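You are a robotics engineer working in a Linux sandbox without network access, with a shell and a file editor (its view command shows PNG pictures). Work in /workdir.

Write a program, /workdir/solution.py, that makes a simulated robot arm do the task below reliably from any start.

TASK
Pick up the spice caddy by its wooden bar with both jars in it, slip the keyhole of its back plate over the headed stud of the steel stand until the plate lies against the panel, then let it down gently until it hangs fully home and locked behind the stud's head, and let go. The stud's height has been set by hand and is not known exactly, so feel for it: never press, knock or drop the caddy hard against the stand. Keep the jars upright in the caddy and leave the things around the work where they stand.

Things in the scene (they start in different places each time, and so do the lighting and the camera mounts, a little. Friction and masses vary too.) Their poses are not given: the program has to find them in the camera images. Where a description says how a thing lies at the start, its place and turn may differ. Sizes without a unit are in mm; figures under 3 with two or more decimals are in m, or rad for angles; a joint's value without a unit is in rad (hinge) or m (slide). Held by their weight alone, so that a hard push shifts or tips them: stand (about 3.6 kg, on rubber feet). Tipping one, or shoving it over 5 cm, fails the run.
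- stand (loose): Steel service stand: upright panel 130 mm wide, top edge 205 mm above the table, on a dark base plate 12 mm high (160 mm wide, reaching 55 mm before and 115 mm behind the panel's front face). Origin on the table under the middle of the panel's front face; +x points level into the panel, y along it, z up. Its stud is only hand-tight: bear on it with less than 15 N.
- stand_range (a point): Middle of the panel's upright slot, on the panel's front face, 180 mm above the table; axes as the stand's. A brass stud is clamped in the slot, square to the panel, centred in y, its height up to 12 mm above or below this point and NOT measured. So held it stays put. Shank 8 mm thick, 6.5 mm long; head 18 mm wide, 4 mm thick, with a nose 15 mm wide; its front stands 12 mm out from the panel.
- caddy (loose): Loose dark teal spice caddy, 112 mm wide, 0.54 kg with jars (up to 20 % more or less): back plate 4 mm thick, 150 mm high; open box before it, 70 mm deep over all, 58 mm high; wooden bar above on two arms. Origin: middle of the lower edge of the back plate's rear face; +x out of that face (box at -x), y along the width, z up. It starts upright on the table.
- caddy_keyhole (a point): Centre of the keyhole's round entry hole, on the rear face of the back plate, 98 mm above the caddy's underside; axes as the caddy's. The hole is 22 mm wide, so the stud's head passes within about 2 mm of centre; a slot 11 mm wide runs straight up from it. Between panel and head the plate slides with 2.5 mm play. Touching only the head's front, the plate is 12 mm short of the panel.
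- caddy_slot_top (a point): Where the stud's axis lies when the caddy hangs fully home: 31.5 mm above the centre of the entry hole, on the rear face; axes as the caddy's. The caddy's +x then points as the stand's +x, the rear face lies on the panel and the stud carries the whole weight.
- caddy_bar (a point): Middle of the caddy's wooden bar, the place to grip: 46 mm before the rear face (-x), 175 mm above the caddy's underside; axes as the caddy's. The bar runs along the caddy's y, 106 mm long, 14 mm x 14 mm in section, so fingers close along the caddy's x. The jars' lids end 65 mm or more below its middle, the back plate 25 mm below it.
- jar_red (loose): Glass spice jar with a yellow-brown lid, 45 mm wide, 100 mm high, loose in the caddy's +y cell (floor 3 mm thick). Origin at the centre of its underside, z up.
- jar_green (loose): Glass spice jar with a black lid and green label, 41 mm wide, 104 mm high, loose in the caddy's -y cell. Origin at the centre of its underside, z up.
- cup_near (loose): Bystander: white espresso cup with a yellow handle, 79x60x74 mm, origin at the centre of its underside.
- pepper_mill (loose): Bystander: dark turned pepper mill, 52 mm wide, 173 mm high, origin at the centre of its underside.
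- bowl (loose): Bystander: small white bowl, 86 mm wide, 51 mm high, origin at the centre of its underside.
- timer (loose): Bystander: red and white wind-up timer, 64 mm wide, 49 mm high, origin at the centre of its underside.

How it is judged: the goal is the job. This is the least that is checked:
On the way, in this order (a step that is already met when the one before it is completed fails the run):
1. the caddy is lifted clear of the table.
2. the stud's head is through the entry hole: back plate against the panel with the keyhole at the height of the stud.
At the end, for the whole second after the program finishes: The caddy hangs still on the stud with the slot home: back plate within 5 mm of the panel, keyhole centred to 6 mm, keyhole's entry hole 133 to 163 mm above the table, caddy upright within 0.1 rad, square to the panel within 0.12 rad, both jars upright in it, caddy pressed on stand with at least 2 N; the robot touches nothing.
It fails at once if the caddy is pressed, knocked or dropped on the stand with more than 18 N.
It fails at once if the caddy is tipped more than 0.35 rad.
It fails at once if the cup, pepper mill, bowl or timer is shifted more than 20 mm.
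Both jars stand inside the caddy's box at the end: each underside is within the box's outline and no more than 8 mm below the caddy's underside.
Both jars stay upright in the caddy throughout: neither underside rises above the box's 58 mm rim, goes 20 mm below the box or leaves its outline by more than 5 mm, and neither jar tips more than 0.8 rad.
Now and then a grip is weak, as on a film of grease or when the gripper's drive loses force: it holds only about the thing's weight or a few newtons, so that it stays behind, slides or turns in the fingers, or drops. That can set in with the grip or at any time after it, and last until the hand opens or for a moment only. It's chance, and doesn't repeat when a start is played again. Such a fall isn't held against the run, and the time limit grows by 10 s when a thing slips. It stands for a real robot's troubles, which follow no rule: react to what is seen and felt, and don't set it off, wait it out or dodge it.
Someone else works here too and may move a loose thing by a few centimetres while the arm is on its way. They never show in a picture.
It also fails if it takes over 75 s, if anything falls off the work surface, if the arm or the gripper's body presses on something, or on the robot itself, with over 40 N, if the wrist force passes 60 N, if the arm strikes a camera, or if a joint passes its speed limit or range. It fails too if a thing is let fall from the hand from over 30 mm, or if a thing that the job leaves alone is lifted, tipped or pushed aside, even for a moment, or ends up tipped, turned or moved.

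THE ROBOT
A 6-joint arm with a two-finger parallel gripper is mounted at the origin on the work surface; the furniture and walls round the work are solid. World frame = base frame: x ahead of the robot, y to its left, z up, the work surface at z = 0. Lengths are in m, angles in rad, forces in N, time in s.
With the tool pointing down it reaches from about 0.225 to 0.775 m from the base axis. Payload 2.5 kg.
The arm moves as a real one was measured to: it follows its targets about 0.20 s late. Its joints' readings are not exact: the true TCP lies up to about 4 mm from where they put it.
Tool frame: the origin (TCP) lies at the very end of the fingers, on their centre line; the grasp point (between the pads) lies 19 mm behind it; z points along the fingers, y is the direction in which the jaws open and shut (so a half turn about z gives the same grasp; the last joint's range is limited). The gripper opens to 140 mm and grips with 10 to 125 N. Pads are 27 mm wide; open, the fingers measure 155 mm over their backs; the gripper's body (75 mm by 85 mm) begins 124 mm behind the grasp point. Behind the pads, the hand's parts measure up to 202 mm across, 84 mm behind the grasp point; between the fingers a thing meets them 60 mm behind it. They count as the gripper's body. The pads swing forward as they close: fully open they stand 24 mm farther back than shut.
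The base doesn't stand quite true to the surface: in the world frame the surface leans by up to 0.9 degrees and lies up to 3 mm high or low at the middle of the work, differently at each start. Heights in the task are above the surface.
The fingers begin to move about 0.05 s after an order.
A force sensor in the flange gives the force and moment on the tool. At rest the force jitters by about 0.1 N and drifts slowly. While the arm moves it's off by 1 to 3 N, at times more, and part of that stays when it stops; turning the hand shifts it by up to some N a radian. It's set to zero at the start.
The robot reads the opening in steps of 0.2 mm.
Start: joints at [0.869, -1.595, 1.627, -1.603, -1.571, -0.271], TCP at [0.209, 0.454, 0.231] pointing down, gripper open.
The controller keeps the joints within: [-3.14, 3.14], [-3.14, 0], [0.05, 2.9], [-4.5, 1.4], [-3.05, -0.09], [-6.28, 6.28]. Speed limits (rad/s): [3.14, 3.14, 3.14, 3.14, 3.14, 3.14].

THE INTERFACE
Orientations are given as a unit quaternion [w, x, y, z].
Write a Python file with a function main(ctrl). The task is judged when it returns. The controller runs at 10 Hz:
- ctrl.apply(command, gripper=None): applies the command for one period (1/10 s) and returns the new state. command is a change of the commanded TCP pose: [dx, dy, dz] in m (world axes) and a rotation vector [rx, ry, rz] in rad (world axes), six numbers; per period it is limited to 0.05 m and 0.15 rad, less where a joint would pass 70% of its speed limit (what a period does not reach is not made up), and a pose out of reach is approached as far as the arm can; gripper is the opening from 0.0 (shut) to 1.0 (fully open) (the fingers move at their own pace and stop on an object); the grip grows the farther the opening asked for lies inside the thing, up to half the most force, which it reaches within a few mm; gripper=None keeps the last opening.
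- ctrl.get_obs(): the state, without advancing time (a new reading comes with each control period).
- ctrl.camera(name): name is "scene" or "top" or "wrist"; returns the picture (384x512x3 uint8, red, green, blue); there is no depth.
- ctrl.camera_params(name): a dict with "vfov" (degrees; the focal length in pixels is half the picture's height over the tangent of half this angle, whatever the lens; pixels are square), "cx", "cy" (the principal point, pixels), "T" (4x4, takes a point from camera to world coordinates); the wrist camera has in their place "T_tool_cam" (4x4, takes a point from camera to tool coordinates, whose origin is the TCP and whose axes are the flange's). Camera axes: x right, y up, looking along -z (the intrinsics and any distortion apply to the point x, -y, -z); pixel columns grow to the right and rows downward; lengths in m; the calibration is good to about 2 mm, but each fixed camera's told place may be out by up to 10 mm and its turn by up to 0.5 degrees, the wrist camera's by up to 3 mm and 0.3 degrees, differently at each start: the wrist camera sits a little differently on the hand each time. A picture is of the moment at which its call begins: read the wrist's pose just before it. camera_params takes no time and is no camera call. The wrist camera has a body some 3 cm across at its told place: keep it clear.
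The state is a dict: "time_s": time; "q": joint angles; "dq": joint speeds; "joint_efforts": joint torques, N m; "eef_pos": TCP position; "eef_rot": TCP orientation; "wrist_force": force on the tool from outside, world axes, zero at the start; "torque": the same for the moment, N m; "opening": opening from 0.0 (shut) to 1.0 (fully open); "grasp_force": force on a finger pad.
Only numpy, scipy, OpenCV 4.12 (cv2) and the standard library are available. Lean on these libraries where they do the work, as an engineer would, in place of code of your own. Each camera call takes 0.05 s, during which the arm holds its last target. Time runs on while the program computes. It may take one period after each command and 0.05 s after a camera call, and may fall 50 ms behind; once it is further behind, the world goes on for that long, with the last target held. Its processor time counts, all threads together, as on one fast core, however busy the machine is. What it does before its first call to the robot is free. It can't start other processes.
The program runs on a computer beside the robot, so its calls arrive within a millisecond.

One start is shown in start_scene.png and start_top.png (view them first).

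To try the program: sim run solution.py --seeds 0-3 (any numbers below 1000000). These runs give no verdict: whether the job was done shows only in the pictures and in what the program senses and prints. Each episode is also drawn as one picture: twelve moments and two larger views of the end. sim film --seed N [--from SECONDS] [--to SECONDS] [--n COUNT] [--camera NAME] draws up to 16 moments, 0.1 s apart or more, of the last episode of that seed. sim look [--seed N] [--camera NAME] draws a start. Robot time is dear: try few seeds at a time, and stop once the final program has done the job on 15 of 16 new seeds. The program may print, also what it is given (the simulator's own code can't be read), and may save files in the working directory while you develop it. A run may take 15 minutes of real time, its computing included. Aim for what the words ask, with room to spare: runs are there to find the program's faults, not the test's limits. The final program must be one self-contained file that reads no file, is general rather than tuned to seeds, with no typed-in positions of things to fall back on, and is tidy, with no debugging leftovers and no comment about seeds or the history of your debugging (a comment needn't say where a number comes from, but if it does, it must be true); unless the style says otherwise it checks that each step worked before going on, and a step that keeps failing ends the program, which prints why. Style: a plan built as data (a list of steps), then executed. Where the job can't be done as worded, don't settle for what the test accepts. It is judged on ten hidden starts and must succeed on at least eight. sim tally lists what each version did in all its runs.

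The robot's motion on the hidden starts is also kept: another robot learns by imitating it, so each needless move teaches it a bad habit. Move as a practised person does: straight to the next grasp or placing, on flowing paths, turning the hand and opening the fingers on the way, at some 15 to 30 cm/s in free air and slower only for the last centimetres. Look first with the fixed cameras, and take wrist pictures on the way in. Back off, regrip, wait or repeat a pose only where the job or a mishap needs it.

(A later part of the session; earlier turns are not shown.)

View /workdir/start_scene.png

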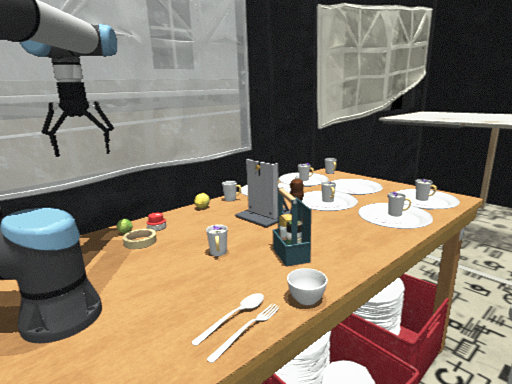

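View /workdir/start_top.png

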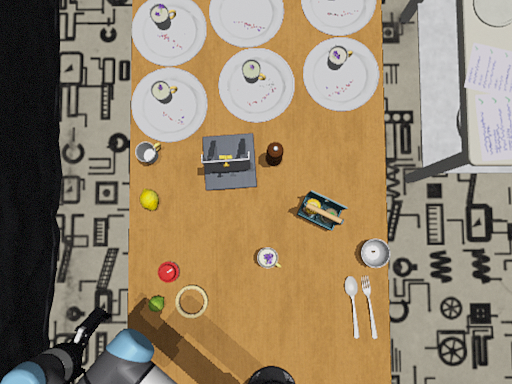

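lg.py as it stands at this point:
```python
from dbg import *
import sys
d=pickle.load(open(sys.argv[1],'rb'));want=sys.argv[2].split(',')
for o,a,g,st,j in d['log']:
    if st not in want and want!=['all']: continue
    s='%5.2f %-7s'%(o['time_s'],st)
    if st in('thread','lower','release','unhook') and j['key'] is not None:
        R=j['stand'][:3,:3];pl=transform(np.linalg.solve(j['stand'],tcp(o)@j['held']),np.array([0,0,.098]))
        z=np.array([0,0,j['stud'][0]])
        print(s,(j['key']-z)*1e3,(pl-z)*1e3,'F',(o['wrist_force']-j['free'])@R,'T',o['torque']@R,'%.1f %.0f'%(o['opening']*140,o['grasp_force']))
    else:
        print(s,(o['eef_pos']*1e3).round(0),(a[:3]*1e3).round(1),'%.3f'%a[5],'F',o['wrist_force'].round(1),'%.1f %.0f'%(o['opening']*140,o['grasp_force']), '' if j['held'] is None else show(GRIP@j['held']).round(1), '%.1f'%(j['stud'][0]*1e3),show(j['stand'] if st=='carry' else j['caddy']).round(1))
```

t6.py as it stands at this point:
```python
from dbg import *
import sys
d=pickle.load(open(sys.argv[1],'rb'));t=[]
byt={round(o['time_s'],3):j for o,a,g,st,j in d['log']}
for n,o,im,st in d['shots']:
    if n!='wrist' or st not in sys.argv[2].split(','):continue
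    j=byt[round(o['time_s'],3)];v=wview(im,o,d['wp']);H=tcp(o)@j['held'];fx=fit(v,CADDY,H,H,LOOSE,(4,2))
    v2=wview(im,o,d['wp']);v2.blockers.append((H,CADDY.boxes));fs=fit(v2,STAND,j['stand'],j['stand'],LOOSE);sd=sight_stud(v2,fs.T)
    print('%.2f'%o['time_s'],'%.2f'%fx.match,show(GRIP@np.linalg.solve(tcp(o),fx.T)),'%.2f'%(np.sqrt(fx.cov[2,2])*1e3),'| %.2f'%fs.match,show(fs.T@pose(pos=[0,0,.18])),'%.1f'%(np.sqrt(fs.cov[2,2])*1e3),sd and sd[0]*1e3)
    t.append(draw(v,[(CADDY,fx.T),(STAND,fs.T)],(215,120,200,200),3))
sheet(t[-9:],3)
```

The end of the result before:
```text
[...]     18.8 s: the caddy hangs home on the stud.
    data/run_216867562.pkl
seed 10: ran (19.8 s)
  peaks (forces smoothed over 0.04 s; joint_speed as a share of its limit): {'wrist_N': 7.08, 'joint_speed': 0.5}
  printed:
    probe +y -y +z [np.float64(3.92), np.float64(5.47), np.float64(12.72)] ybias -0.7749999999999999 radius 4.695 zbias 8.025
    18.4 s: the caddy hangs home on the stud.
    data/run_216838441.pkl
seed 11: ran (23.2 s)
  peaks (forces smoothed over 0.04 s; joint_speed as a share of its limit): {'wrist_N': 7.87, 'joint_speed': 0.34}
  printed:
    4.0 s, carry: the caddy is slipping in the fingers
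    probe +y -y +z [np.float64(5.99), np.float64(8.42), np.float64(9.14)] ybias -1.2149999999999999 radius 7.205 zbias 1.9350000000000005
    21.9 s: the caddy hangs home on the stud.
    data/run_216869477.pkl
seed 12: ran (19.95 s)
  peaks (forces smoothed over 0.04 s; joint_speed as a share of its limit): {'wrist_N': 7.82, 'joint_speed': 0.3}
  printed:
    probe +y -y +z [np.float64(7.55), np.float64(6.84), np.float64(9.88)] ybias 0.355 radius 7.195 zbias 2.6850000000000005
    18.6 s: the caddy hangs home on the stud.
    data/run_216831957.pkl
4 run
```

```bash
cd /workdir; python3 lg.py data/run_216838441.pkl carry,thread,lower | cut -c1-190| tail -n +12 | head -90;  python3 t6.py data/run_216838441.pkl carry,thread; python3 lg.py data/run_216869477.pkl all | sed -n 28,75p
```

```text
 5.30 carry   [540. -75. 264.] [-10.  27.   0.] -0.135 F [ 1.  -4.3 -4.5] 11.5 61 [-1.8  0.1 -0.3  0.1 -0.2 -0. ] 185.7 [649.3  71.2  -2.1  -0.    0.7 -11.8]
 5.40 carry   [532. -54. 265.] [-5.7 18.9  0. ] -0.090 F [ 0.9 -2.  -5.1] 11.5 61 [-1.8  0.1 -0.3  0.1 -0.2 -0. ] 185.7 [649.3  71.2  -2.1  -0.    0.7 -11.8]
 5.55 carry   [522. -27. 265.] [-5.4 20.6  0.5] -0.091 F [-0.5 -2.  -5.3] 11.5 61 [-1.8  0.2 -0.2  0.1 -0.2 -0. ] 185.6 [648.8  71.4  -1.1   0.    0.7 -11.8]
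 5.70 carry   [516.  -4. 265.] [-6.3 35.5  0.5] -0.124 F [ 0.2 -3.6 -4.9] 11.5 61 [-1.8  0.1 -0.2  0.1 -0.2 -0. ] 185.6 [648.6  71.8  -0.8   0.1   0.7 -11.8]
 5.85 carry   [510.  27. 266.] [-2.3 28.   0.3] -0.059 F [ 0.1 -2.5 -5. ] 11.5 61 [-1.8 -0.  -0.3  0.  -0.2 -0. ] 185.6 [648.3  72.   -0.4   0.1   0.7 -11.9]
 6.00 carry   [506.  55. 266.] [ 5.2 18.  -1.5] -0.015 F [-1.5 -0.2 -4.3] 11.5 61 [-1.8 -0.  -0.3  0.  -0.2 -0. ] 185.6 [648.3  72.5  -0.3   0.2   0.7 -11.9]
 6.15 carry   [509.  77. 265.] [12.9  8.6 -3.3] -0.000 F [-1.5 -1.2 -4.7] 11.5 61 [-1.8  0.1 -0.2  0.1 -0.2 -0. ] 185.6 [648.3  73.   -0.3   0.2   0.7 -11.9]
 6.30 carry   [518.  89. 263.] [22.2 -0.7 -5.4] 0.000 F [-2.2 -0.2 -5. ] 11.5 61 [-1.8  0.1 -0.2  0.1 -0.2 -0. ] 185.6 [648.3  73.3  -0.1   0.3   0.7 -11.8]
 6.45 carry   [536.  93. 258.] [21.2 -4.5 -5.1] 0.000 F [-1.3 -0.1 -4.2] 11.5 61 [-1.8  0.1 -0.2  0.1 -0.2  0. ] 185.6 [648.2  73.3  -0.1   0.3   0.7 -11.8]
 6.55 carry   [551.  91. 255.] [13.6 -2.9 -3.3] 0.000 F [-1.  -0.4 -5. ] 11.5 61 [-1.8  0.1 -0.2  0.1 -0.2  0. ] 185.6 [648.2  73.3  -0.1   0.3   0.7 -11.8]
 6.65 carry   [566.  89. 251.] [ 6.2 -1.3 -1.5] 0.000 F [ 0.3 -0.7 -5.6] 11.5 61 [-1.8  0.1 -0.2  0.1 -0.2  0. ] 185.6 [648.2  73.3  -0.1   0.3   0.7 -11.8]
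 6.75 carry   [577.  87. 248.] [ 3.7 -0.8 -0.9] 0.000 F [ 0.3 -0.2 -5. ] 11.5 61 [-1.8  0.1 -0.2  0.1 -0.2  0. ] 185.6 [648.2  73.3  -0.1   0.3   0.7 -11.8]
 6.85 carry   [584.  85. 246.] [ 1.4 -0.3 -0.4] -0.000 F [-0.1 -0.6 -4.6] 11.5 61 [-1.8  0.1 -0.2  0.1 -0.2  0. ] 185.6 [648.2  73.3  -0.1   0.3   0.7 -11.8]
 6.95 thread  [-17.2   0.    0. ] [-21.28  -0.07   0.6 ] F [-0.21  0.11 -0.15] T [-0.01 -0.08 -0.02] 11.5 61
 7.05 thread  [-16.4   0.    0. ] [-19.03  -0.07   0.19] F [-0.07  0.19 -0.07] T [-0.01 -0.04 -0.03] 11.5 61
 7.15 thread  [-15.6   0.    0. ] [-17.72  -0.02   0.02] F [ 0.19  0.02 -0.42] T [-0.01 -0.01 -0.03] 11.5 61
 7.30 thread  [-15.28   0.     0.  ] [-16.43  -0.05  -0.04] F [-0.34 -0.29 -0.03] T [-0.01 -0.02 -0.03] 11.5 61
 7.40 thread  [-14.48   0.     0.  ] [-15.91  -0.02  -0.05] F [-0.33  0.06  0.31] T [-0.02 -0.01 -0.02] 11.5 61
 7.50 thread  [-13.68   0.     0.  ] [-15.36  -0.01  -0.05] F [-0.34 -0.23  0.41] T [-0.01 -0.01 -0.02] 11.5 61
 7.60 thread  [-13.03   0.     0.  ] [-14.67  -0.02  -0.05] F [-0.36 -0.33  0.12] T [-0.01 -0.01 -0.04] 11.5 61
 7.70 thread  [-12.35   0.     0.  ] [-13.93  -0.01  -0.06] F [-0.33 -0.43 -0.01] T [-0.01 -0.01 -0.03] 11.5 61
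 7.85 thread  [-11.6   0.    0. ] [-13.02  -0.01  -0.08] F [-0.32 -0.15 -0.02] T [ 0.01 -0.01 -0.02] 11.5 61
 7.95 thread  [-10.8   0.    0. ] [-12.42  -0.02  -0.08] F [-0.44 -0.01  0.04] T [-0.   -0.   -0.03] 11.5 61
 8.05 thread  [-10.11   0.     0.  ] [-11.76  -0.03  -0.06] F [-0.47 -0.21  0.02] T [-0.   -0.01 -0.04] 11.5 61
 8.15 thread  [-9.45  0.    0.  ] [-11.    -0.03  -0.03] F [-0.45  0.13 -0.01] T [-0.01 -0.   -0.01] 11.5 61
 8.25 thread  [-8.69  0.    0.  ] [-10.32   0.01  -0.03] F [-0.6  -0.22  0.12] T [-0.01 -0.01 -0.02] 11.5 61
 8.40 thread  [-8.04  0.    0.  ] [-9.37 -0.03 -0.08] F [-0.14 -0.17  0.23] T [-0.   -0.   -0.02] 11.5 61
 8.50 thread  [-7.24  0.    0.  ] [-8.83 -0.03 -0.09] F [-0.19 -0.25 -0.18] T [-0.02 -0.01 -0.03] 11.5 61
 8.60 thread  [-6.47  0.    0.  ] [-8.16 -0.01 -0.02] F [-0.34 -0.12  0.27] T [-0.02 -0.01 -0.03] 11.5 61
 8.70 thread  [-5.83  0.    0.  ] [-7.41  0.   -0.01] F [-0.38 -0.21  0.12] T [-0.   -0.02 -0.02] 11.5 61
 8.80 thread  [-5.09  0.    0.  ] [-6.73 -0.04 -0.1 ] F [-0.57 -0.6  -0.13] T [-0.01 -0.02 -0.04] 11.5 61
 8.95 thread  [-4.44  0.    0.  ] [-5.78 -0.03 -0.07] F [-0.38 -0.29 -0.06] T [ 0.   -0.02 -0.04] 11.5 61
 9.05 thread  [-3.64  0.    0.  ] [-5.23 -0.02 -0.09] F [-0.3  -0.25  0.09] T [-0.   -0.01 -0.03] 11.5 61
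 9.15 thread  [-2.89  0.    0.  ] [-4.54 -0.02 -0.05] F [-0.21 -0.23  0.15] T [-0.   -0.   -0.03] 11.5 61
 9.25 thread  [-2.18  0.    0.  ] [-3.84 -0.05 -0.09] F [-0.11 -0.45  0.07] T [ 0.01  0.   -0.03] 11.5 61
 9.35 thread  [-1.46  0.    0.  ] [-3.13  0.01 -0.06] F [-0.22 -0.36 -0.51] T [ 0.02  0.01 -0.03] 11.5 61
 9.50 thread  [-0.77  0.    0.  ] [-2.22 -0.05 -0.1 ] F [ 0.24 -0.47 -0.36] T [ 0.   -0.19 -0.03] 11.1 65
 9.60 thread  [0.03 0.   0.  ] [-1.57 -0.02 -0.03] F [-0.31 -0.15 -0.37] T [ 0.01  0.01 -0.02] 11.1 65
 9.70 thread  [0.77 0.   0.  ] [-0.93 -0.04 -0.04] F [-1.61 -0.09 -0.1 ] T [ 0.    0.44 -0.05] 11.1 65
 9.80 lower   [-1.73  0.    0.  ] [-0.74 -0.03 -0.22] F [-3.06 -0.49  0.18] T [ 0.    1.04 -0.06] 11.1 65
 9.90 lower   [-1.73  0.    0.  ] [-1.08  0.02 -0.17] F [-0.33 -0.02 -0.06] T [ 0.01 -0.01 -0.03] 11.1 65
10.00 lower   [-1.73  0.    0.  ] [-1.55 -0.03 -0.05] F [-0.46 -0.04 -0.03] T [-0.01  0.   -0.02] 11.1 65
10.10 lower   [-1.73  2.    0.  ] [-1.86  0.12 -0.05] F [-0.54 -0.18 -0.11] T [-0.06  0.   -0.03] 11.1 65
10.20 lower   [-1.73  4.    0.  ] [-1.98  0.97 -0.07] F [-0.28 -0.24 -0.3 ] T [-0.03 -0.02 -0.03] 11.1 65
10.30 lower   [-1.73  4.    0.  ] [-2.01  2.41 -0.05] F [-0.19 -0.06  0.26] T [ 0.03 -0.   -0.02] 11.1 65
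10.40 lower   [-1.73  4.    0.  ] [-2.    3.33 -0.06] F [-0.17 -0.1   0.35] T [-0.09 -0.02 -0.03] 11.1 65
10.50 lower   [-1.73  4.4   0.  ] [-1.98  3.66 -0.02] F [-0.17 -0.77  0.39] T [-0.25 -0.02 -0.04] 11.1 65
10.60 lower   [-1.73  4.8   0.  ] [-1.97  3.93  0.02] F [-0.33 -1.17  0.8 ] T [-0.42 -0.   -0.06] 11.1 65
10.70 lower   [-1.73  5.2   0.  ] [-1.92  4.2   0.1 ] F [-0.38 -1.75  1.17] T [-0.63 -0.   -0.09] 11.1 65
10.80 lower   [-1.73  3.47  0.  ] [-1.9   4.37  0.15] F [-0.36 -2.14  1.78] T [-0.73 -0.01 -0.1 ] 11.1 65
10.90 lower   [-1.73  1.73  0.  ] [-1.92  3.93  0.11] F [-0.25 -0.71  1.26] T [-0.23 -0.08 -0.05] 11.1 65
11.00 lower   [-1.73  0.    0.  ] [-2.02  2.88 -0.  ] F [-0.46  0.39 -0.08] T [-0.01  0.01 -0.01] 11.1 65
11.10 lower   [-1.73 -2.    0.  ] [-2.06  1.36 -0.06] F [-0.24  0.08  0.3 ] T [ 0.   -0.01 -0.02] 11.1 65
11.20 lower   [-1.73 -4.    0.  ] [-2.   -0.46 -0.04] F [ 0.04  0.15 -0.15] T [-0.01  0.   -0.01] 11.1 65
11.30 lower   [-1.73 -4.    0.  ] [-2.03 -2.28 -0.09] F [-0.05 -0.36 -0.14] T [-0.05  0.01 -0.01] 11.1 65
11.40 lower   [-1.73 -4.    0.  ] [-2.03 -3.34 -0.03] F [-0.14 -0.08 -0.1 ] T [-0.02  0.   -0.02] 11.1 65
11.50 lower   [-1.73 -4.4   0.  ] [-2.01 -3.79 -0.03] F [-0.07 -0.19  0.12] T [-0.01  0.   -0.01] 11.1 65
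11.60 lower   [-1.73 -4.8   0.  ] [-2.   -4.11  0.  ] F [0.04 0.16 0.02] T [ 0.01 -0.   -0.01] 11.1 65
11.70 lower   [-1.73 -5.2   0.  ] [-2.04 -4.53 -0.06] F [0.13 0.18 0.16] T [ 0.03 -0.   -0.01] 11.1 65
11.80 lower   [-1.73 -5.6   0.  ] [-2.01 -4.83 -0.05] F [0.1 0.4 0.2] T [ 0.08 -0.01 -0.  ] 11.1 65
11.90 lower   [-1.73 -6.    0.  ] [-1.98 -5.19  0.05] F [-0.2   0.76  0.57] T [ 0.29 -0.03  0.03] 11.1 65
12.00 lower   [-1.73 -6.4   0.  ] [-1.99 -5.45  0.05] F [-0.06  1.17  1.17] T [ 0.5  -0.02  0.05] 11.1 65
12.10 lower   [-1.73 -6.8   0.  ] [-1.94 -5.78  0.12] F [0.06 1.81 1.32] T [ 0.72 -0.02  0.06] 11.1 65
12.20 lower   [-1.73 -4.53  0.  ] [-1.95 -5.89  0.19] F [-0.08  1.94  1.68] T [ 0.78 -0.01  0.08] 11.1 65
12.30 lower   [-1.73 -2.27  0.  ] [-1.97 -5.3   0.16] F [0.21 0.13 0.66] T [ 0.16 -0.05 -0.  ] 11.1 65
12.40 lower   [-1.73  0.    0.  ] [-2.02 -3.89  0.04] F [ 0.1  -0.46  0.26] T [-0.01 -0.01 -0.01] 11.1 65
12.50 lower   [-1.73  0.    2.  ] [-2.07 -1.93  0.02] F [-0.14 -0.09  0.06] T [ 0.05  0.02 -0.02] 11.1 65
12.60 lower   [-1.73  0.    4.  ] [-2.04 -0.8   0.93] F [ 0.01  0.15 -0.1 ] T [ 0.03 -0.   -0.02] 11.1 65
12.70 lower   [-1.73  0.    4.  ] [-2.07 -0.3   2.37] F [ 0.15 -0.26  0.1 ] T [ 0.01  0.   -0.02] 11.1 65
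12.80 lower   [-1.73  0.    4.  ] [-2.01 -0.14  3.32] F [ 0.06 -0.11  0.02] T [ 0.01  0.   -0.03] 11.1 65
12.90 lower   [-1.73  0.    4.4 ] [-2.02 -0.04  3.73] F [ 0.02 -0.2  -0.05] T [ 0.   -0.   -0.02] 11.1 65
13.00 lower   [-1.73  0.    4.8 ] [-2.02 -0.03  4.05] F [-0.01 -0.31 -0.18] T [ 0.01 -0.   -0.03] 11.1 65
13.10 lower   [-1.73  0.    5.2 ] [-2.05 -0.01  4.4 ] F [-0.08 -0.28 -0.18] T [-0.   -0.   -0.02] 11.1 65
13.20 lower   [-1.73  0.    5.6 ] [-2.05 -0.02  4.81] F [-0.12 -0.29  0.05] T [ 0.    0.   -0.02] 11.1 65
13.30 lower   [-1.73  0.    6.  ] [-2.05 -0.03  5.17] F [-0.04 -0.19  0.  ] T [ 0.    0.   -0.01] 11.1 65
13.40 lower   [-1.73  0.    6.4 ] [-2.02 -0.03  5.6 ] F [ 0.04 -0.11 -0.19] T [ 0.01  0.01 -0.02] 11.1 65
13.50 lower   [-1.73  0.    6.8 ] [-2.02 -0.02  6.04] F [ 0.02 -0.1  -0.17] T [-0.    0.   -0.01] 11.1 65
13.60 lower   [-1.73  0.    7.2 ] [-2.04 -0.01  6.39] F [ 0.25 -0.29 -0.01] T [ 0.01  0.   -0.01] 11.1 65
13.70 lower   [-1.73  0.    7.6 ] [-2.04 -0.02  6.82] F [-0.12 -0.05 -0.2 ] T [-0.   -0.   -0.03] 11.1 65
13.80 lower   [-1.73  0.    8.  ] [-2.05 -0.02  7.16] F [ 0.11 -0.28 -0.19] T [ 0.01 -0.   -0.02] 11.1 65
13.90 lower   [-1.73  0.    8.4 ] [-2.05 -0.03  7.58] F [ 0.22 -0.15 -0.06] T [-0.    0.01 -0.01] 11.1 65
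14.00 lower   [-1.73  0.    8.8 ] [-2.01 -0.03  8.03] F [ 0.23 -0.03 -0.14] T [-0.01 -0.   -0.01] 11.1 65
14.10 lower   [-1.73  0.    9.2 ] [-2.   -0.06  8.43] F [ 0.19 -0.17 -0.4 ] T [-0.    0.   -0.01] 11.1 65
14.20 lower   [-1.73  0.    9.6 ] [-2.03 -0.03  8.77] F [-0.05 -0.2  -0.12] T [ 0.    0.   -0.01] 11.1 65
14.30 lower   [-1.73  0.   10.  ] [-2.02 -0.02  9.23] F [-0.07  0.13 -0.32] T [ 0.01 -0.   -0.01] 11.1 65
14.40 lower   [-1.73  0.   10.4 ] [-2.   -0.01  9.6 ] F [-0.28 -0.06 -0.39] T [ 0.01  0.01 -0.01] 11.1 65
14.50 lower   [-1.73  0.   10.8 ] [-2.04 -0.04 10.01] F [-0.12 -0.27 -0.28] T [ 0.   -0.   -0.02] 11.1 65
14.60 lower   [-1.73  0.   11.2 ] [-2.05 -0.   10.39] F [ 0.02 -0.15 -0.55] T [ 0.01 -0.   -0.02] 11.1 65
14.70 lower   [-1.73  0.   11.6 ] [-2.05 -0.01 10.78] F [-0.27 -0.02 -0.5 ] T [ 0.    0.   -0.02] 11.1 65
14.80 lower   [-1.73  0.   12.  ] [-2.03  0.   11.2 ] F [-0.11  0.08 -0.6 ] T [ 0.01  0.   -0.03] 11.1 65
4.00 0.98 [-2.    0.23 -0.23  0.11 -0.11 -0.01] 0.53 | 0.92 [649.73  72.46 178.12  -0.28   0.08 -11.88] 1.5 None
4.35 0.98 [-1.79  0.11 -0.18  0.07 -0.19 -0.02] 0.53 | 0.95 [651.63  71.05 178.38  -0.05   0.72 -11.64] 0.8 None
4.70 0.98 [-1.79  0.09 -0.23  0.07 -0.19 -0.02] 0.52 | 0.93 [651.73  71.12 177.67  -0.05   0.7  -11.79] 0.8 185.56252268346466
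5.05 0.98 [-1.77  0.08 -0.25  0.07 -0.19 -0.03] 0.52 | 0.95 [651.58  70.85 177.54   0.05   0.72 -11.82] 0.9 185.56016853523343
5.40 0.98 [-1.7   0.19 -0.16  0.09 -0.22  0.02] 0.53 | 0.92 [650.53  70.73 179.69   0.13   0.71 -11.93] 0.6 185.55172862177972
5.55 0.99 [-1.72  0.07 -0.24  0.06 -0.21  0.02] 0.52 | 0.88 [650.32  70.95 179.83   0.25   0.7  -11.91] 0.6 185.78601976452302
5.70 1.00 [-1.8  -0.22 -0.29 -0.03 -0.17  0.01] 0.52 | 0.90 [650.03  71.07 180.17   0.38   0.71 -11.89] 0.6 185.67993078736754
5.85 0.98 [-1.84  0.   -0.26  0.05 -0.16 -0.03] 0.52 | 0.88 [650.38  71.33 179.66   0.48   0.77 -11.77] 0.6 185.5157560034252
6.00 0.99 [-1.85  0.11 -0.23  0.07 -0.16 -0.  ] 0.52 | 0.90 [650.19  71.75 180.04   0.49   0.76 -11.74] 0.6 185.788729044946
6.15 0.98 [-1.8   0.11 -0.25  0.07 -0.18  0.02] 0.53 | 0.84 [650.33  71.61 179.81   0.61   0.81 -11.73] 0.7 185.36814559450025
6.30 0.98 [-1.87  0.14 -0.25  0.07 -0.15  0.05] 0.53 | 0.89 [650.28  71.49 179.73   0.61   0.8  -11.72] 0.7 185.3293780850966
7.15 0.98 [-1.75  0.11 -0.24  0.06 -0.16  0.03] 0.54 | 0.89 [649.53  71.29 180.44   0.67   0.8  -11.86] 1.7 None
7.70 0.98 [-1.76  0.09 -0.24  0.06 -0.16  0.01] 0.54 | 0.88 [649.42  71.28 180.82   0.68   0.8  -11.85] 1.6 None
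8.25 0.98 [-1.78  0.06 -0.26  0.05 -0.13 -0.01] 0.53 | 0.88 [649.38  71.17 181.07   0.72   0.81 -11.86] 1.6 None
8.80 0.96 [-1.77  0.09 -0.27  0.06 -0.18  0.02] 0.53 | 0.83 [649.25  71.1  180.49   0.75   0.74 -11.9 ] 1.6 None
9.35 0.95 [-1.77  0.07 -0.25  0.06 -0.17 -0.02] 0.53 | 0.71 [650.18  71.01 182.14   0.72   1.15 -11.86] 1.6 None
 3.10 reach   [503. -45. 159.] [ 0.   0.  -2.1] 0.000 F [ 0.9 -0.3  0. ] 60.1 0  180.0 [551.8 -49.6  -3.5  -0.5  -1.2  -3.7]
 3.20 grip    [503. -45. 155.] [0. 0. 0.] 0.000 F [ 0.8 -0.2  0.1] 60.1 0  180.0 [551.8 -49.6  -3.5  -0.5  -1.2  -3.7]
 3.30 grip    [503. -45. 153.] [0. 0. 0.] 0.000 F [ 0.7 -0.3 -0.1] 50.1 0  180.0 [551.8 -49.6  -3.5  -0.5  -1.2  -3.7]
 3.40 grip    [503. -45. 152.] [0. 0. 0.] 0.000 F [ 0.8 -0.1  0.1] 25.1 0  180.0 [551.8 -49.6  -3.5  -0.5  -1.2  -3.7]
 3.50 grip    [503. -45. 152.] [0. 0. 0.] 0.000 F [0.9 0.2 3. ] 11.5 63  180.0 [551.8 -49.6  -3.5  -0.5  -1.2  -3.7]
 3.60 carry   [503. -45. 152.] [0. 0. 3.] 0.000 F [ 1.7 -0.6 -1.9] 11.5 62 [-0.2  0.1 -0.3  0.   0.  -0. ] 180.0 [657.1 175.6   0.    0.    0.  -16.3]
 3.75 carry   [502. -45. 153.] [-0.4  0.2  6.3] 0.002 F [ 1.4  0.1 -3.9] 11.5 60 [ 0.2  0.3  0.9  0.2  0.1 -0.2] 180.0 [657.1 175.6   0.    0.    0.  -16.3]
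 3.85 carry   [502. -45. 158.] [-0.2  0.1 20.3] 0.001 F [ 1.8 -0.  -4.4] 11.5 54 [ 0.2  0.3  0.9  0.2  0.1 -0.2] 180.0 [657.1 175.6   0.    0.    0.  -16.3]
 3.95 carry   [502. -45. 169.] [-0.1  0.  18.9] 0.000 F [ 0.4  0.6 -6. ] 10.3 67 [ 0.2  0.3  0.9  0.2  0.1 -0.2] 180.0 [657.1 175.6   0.    0.    0.  -16.3]
 4.10 set_down [502. -45. 189.] [-0.1  0.  -3.5] -0.000 F [ 1.1 -0.6 -3.5] 10.3 67 [  0.6   0.6 -11.2   0.2  -0.   -0.2] 180.0 [551.1 -49.1  14.6  -0.4  -1.   -3.8]
 4.20 set_down [502. -45. 194.] [ -0.2   0.1 -12.8] -0.000 F [ 0.9 -0.  -3.6] 10.3 67 [  0.6   0.6 -11.2   0.2  -0.   -0.2] 180.0 [552.5 -49.4  23.3  -0.4  -1.3  -3.7]
 4.30 set_down [502. -45. 189.] [-0.1  0.  -6.3] -0.000 F [ 0.7 -0.  -5.4] 10.3 67 [  0.6   0.6 -11.2   0.2  -0.   -0.2] 180.0 [552.4 -49.4  27.4  -0.5  -1.4  -3.7]
 4.40 set_down [502. -45. 183.] [-0.1  0.  -4.3] -0.000 F [ 1.1  0.1 -4.8] 10.3 67 [  0.6   0.6 -11.2   0.2  -0.   -0.2] 180.0 [551.9 -49.3  23.1  -0.5  -1.3  -3.7]
 4.50 set_down [501. -45. 177.] [-0.   0.  -0.3] -0.000 F [ 0.9 -0.3 -5.2] 10.3 67 [  0.6   0.6 -11.2   0.2  -0.   -0.2] 180.0 [551.3 -49.2  16.5  -0.5  -1.2  -3.7]
 4.60 set_down [501. -45. 174.] [ 0.   0.  -1.5] 0.000 F [ 0.7  0.3 -4.9] 10.3 67 [  0.6   0.6 -11.2   0.2  -0.   -0.2] 180.0 [551.  -49.2  11.   -0.5  -1.2  -3.8]
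 4.70 set_down [501. -45. 172.] [ 0.   0.  -1.5] 0.000 F [ 0.9 -0.2 -4.9] 10.3 67 [  0.6   0.6 -11.2   0.2  -0.   -0.2] 180.0 [551.  -49.2   8.   -0.5  -1.2  -3.8]
 4.80 set_down [501. -45. 171.] [ 0.   0.  -1.5] 0.000 F [ 1.1  0.1 -4.5] 10.3 67 [  0.6   0.6 -11.2   0.2  -0.   -0.2] 180.0 [551.  -49.2   6.   -0.5  -1.2  -3.8]
 4.90 set_down [501. -45. 169.] [ 0.   0.  -1.5] 0.000 F [ 0.8  0.1 -4.7] 10.3 67 [  0.6   0.6 -11.2   0.2  -0.   -0.2] 180.0 [551.  -49.2   4.3  -0.5  -1.2  -3.8]
 5.00 set_down [501. -45. 168.] [ 0.   0.  -1.5] 0.000 F [ 0.8 -0.5 -4.7] 10.3 67 [  0.6   0.6 -11.2   0.2  -0.   -0.2] 180.0 [551.  -49.2   2.8  -0.5  -1.2  -3.8]
 5.10 set_down [501. -45. 166.] [ 0.   0.  -1.5] 0.000 F [ 0.4 -0.4 -4.6] 10.3 67 [  0.6   0.6 -11.2   0.2  -0.   -0.2] 180.0 [551.  -49.2   1.3  -0.5  -1.2  -3.8]
 5.20 set_down [501. -45. 165.] [ 0.   0.  -1.5] 0.000 F [ 0.3 -1.7  0.7] 10.3 68 [  0.6   0.6 -11.2   0.2  -0.   -0.2] 180.0 [551.  -49.2  -0.2  -0.5  -1.2  -3.8]
 5.30 set_down [501. -45. 164.] [-0.3  0.1  2.3] 0.000 F [ 0.8  0.2 -0. ] 20.3 0 [  0.6   0.6 -11.2   0.2  -0.   -0.2] 180.0 [551.  -49.2  -1.7  -0.5  -1.2  -3.8]
 5.40 find_again [501. -45. 164.] [ 0.2 -0.1 -0.9] -0.000 F [ 0.9 -0.1  0.5] 45.2 0 [  0.6   0.6 -11.2   0.2  -0.   -0.2] 180.0 [551.  -49.2  -1.7  -0.5  -1.2  -3.8]
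 5.50 find_again [501. -45. 164.] [0. 0. 0.] 0.000 F [ 0.6 -0.   0.2] 59.9 0 [  0.6   0.6 -11.2   0.2  -0.   -0.2] 180.0 [551.  -49.2  -1.7  -0.5  -1.2  -3.8]
 5.60 find_again [501. -45. 164.] [0. 0. 0.] 0.000 F [ 0.6 -0.2  0.3] 59.9 0 [  0.6   0.6 -11.2   0.2  -0.   -0.2] 180.0 [551.  -49.2  -1.7  -0.5  -1.2  -3.8]
 5.70 find_again [501. -45. 164.] [0. 0. 0.] 0.000 F [ 0.6 -0.3  0.4] 59.9 0 [  0.6   0.6 -11.2   0.2  -0.   -0.2] 180.0 [551.  -49.2  -1.7  -0.5  -1.2  -3.8]
 5.85 reach   [502. -45. 164.] [ 0.4 -0.1 -3.5] 0.000 F [ 0.8 -0.2  0.6] 59.9 0 [  0.6   0.6 -11.2   0.2  -0.   -0.2] 180.0 [551.1 -48.9  -2.7  -0.3  -0.9  -3.6]
 5.95 reach   [502. -45. 162.] [ 0.8 -0.2 -7.3] 0.000 F [ 1.1 -0.2  0.7] 59.9 0 [  0.6   0.6 -11.2   0.2  -0.   -0.2] 180.0 [551.1 -48.9  -2.7  -0.3  -0.9  -3.6]
 6.05 reach   [502. -45. 158.] [ 0.  -0.  -0.4] -0.000 F [ 0.9 -0.2  0. ] 59.9 0 [  0.6   0.6 -11.2   0.2  -0.   -0.2] 180.0 [551.1 -48.9  -2.7  -0.3  -0.9  -3.6]
 6.15 grip    [502. -45. 155.] [0. 0. 0.] 0.000 F [0.9 0.  0.4] 50.1 0 [  0.6   0.6 -11.2   0.2  -0.   -0.2] 180.0 [551.1 -48.9  -2.7  -0.3  -0.9  -3.6]
 6.25 grip    [503. -45. 153.] [0. 0. 0.] 0.000 F [ 0.9 -0.1  0.2] 25.1 0 [  0.6   0.6 -11.2   0.2  -0.   -0.2] 180.0 [551.1 -48.9  -2.7  -0.3  -0.9  -3.6]
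 6.35 grip    [503. -45. 153.] [0. 0. 0.] 0.000 F [-1.6  0.2  6.5] 11.5 62 [  0.6   0.6 -11.2   0.2  -0.   -0.2] 180.0 [551.1 -48.9  -2.7  -0.3  -0.9  -3.6]
 6.45 carry   [503. -45. 153.] [0. 0. 3.] 0.000 F [-0.4 -0.2  1.9] 11.5 62 [-0.1  0.2 -0.5  0.   0.   0. ] 180.0 [657.1 175.6   0.    0.    0.  -16.3]
 6.60 carry   [502. -45. 154.] [-0.4  0.1  6.9] 0.002 F [ 0.7  0.1 -5.4] 11.5 61 [ 1.   0.1 -0.   0.  -0.2 -0.2] 180.0 [657.1 175.6   0.    0.    0.  -16.3]
 6.70 carry   [502. -45. 159.] [-0.2  0.  20.5] 0.001 F [ 0.9  0.1 -7.5] 11.5 61 [ 1.   0.1 -0.   0.  -0.2 -0.2] 180.0 [657.1 175.6   0.    0.    0.  -16.3]
 6.80 carry   [502. -45. 170.] [-0.1  0.1 19.2] 0.000 F [ 1.1 -0.1 -6.8] 11.5 61 [ 1.   0.1 -0.   0.  -0.2 -0.2] 180.0 [657.1 175.6   0.    0.    0.  -16.3]
 6.95 carry   [502. -45. 192.] [ 0.   1.6 16.6] -0.000 F [ 1.3 -0.4 -5.3] 11.5 61 [ 0.8  0.  -0.   0.  -0.1 -0.2] 180.0 [657.1 175.6   0.    0.    0.  -16.3]
 7.05 carry   [502. -44. 206.] [ 0.1  8.1 20.5] -0.005 F [ 0.7 -0.7 -5.8] 11.5 61 [ 0.8  0.  -0.   0.  -0.1 -0.2] 180.0 [657.1 175.6   0.    0.    0.  -16.3]
 7.15 carry   [502. -40. 223.] [0.2 9.  9.6] -0.007 F [ 1.  -0.5 -4.2] 11.5 61 [ 0.8  0.  -0.   0.  -0.1 -0.2] 180.0 [657.1 175.6   0.    0.    0.  -16.3]
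 7.30 carry   [503. -30. 241.] [ 0.2 12.3  6.9] -0.010 F [ 0.6 -1.4 -4.6] 11.5 61 [ 0.8  0.  -0.  -0.  -0.1 -0.2] 180.0 [657.1 175.6   0.    0.    0.  -16.3]
 7.40 carry   [503. -21. 249.] [ 0.4 22.1  4.5] -0.020 F [ 0.5 -1.5 -5.1] 11.5 61 [ 0.8  0.  -0.  -0.  -0.1 -0.2] 180.0 [657.1 175.6   0.    0.    0.  -16.3]
 7.50 carry   [503.  -6. 255.] [ 0.3 18.8  0.2] -0.019 F [ 0.5 -0.4 -4.6] 11.5 61 [ 0.8  0.  -0.  -0.  -0.1 -0.2] 180.0 [657.1 175.6   0.    0.    0.  -16.3]
 7.65 carry   [504.  18. 259.] [ 9.8 25.2 -2.5] -0.026 F [ 0.1 -1.1 -4.2] 11.5 61 [ 0.8  0.  -0.   0.  -0.  -0.2] 180.0 [675.1 177.5  -3.5  -0.1  -0.6 -16.1]
 7.75 carry   [508.  36. 259.] [ 4.4 38.1 -1. ] -0.045 F [ 0.7 -2.7 -4.3] 11.5 61 [ 0.8  0.  -0.   0.  -0.  -0.2] 180.0 [675.1 177.5  -3.5  -0.1  -0.6 -16.1]
 7.85 carry   [514.  63. 258.] [ 1.9 25.3 -0.4] -0.028 F [ 1.  -0.3 -4.5] 11.5 61 [ 0.8  0.  -0.   0.  -0.  -0.2] 180.0 [675.1 177.5  -3.5  -0.1  -0.6 -16.1]
 8.00 carry   [518. 101. 257.] [ 1.1 24.6 -0.7] -0.027 F [ 0.4 -0.2 -4.2] 11.5 61 [ 0.8  0.1 -0.   0.  -0.  -0.2] 179.8 [675.2 177.1  -4.2   0.1  -0.6 -16.3]
 8.15 carry   [520. 129. 256.] [ 0.6 32.9 -0.6] -0.026 F [ 1.1 -1.6 -5.3] 11.5 61 [ 0.7  0.1 -0.1  0.  -0.  -0.2] 179.3 [674.9 176.7  -4.2   0.1  -0.6 -16.3]
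 8.30 carry   [521. 159. 255.] [ 3.4 22.6 -1. ] -0.009 F [-0.  -0.9 -4.9] 11.5 61 [ 0.7  0.  -0.1  0.  -0.  -0.2] 179.3 [674.7 176.5  -4.2   0.1  -0.6 -16.3]
```

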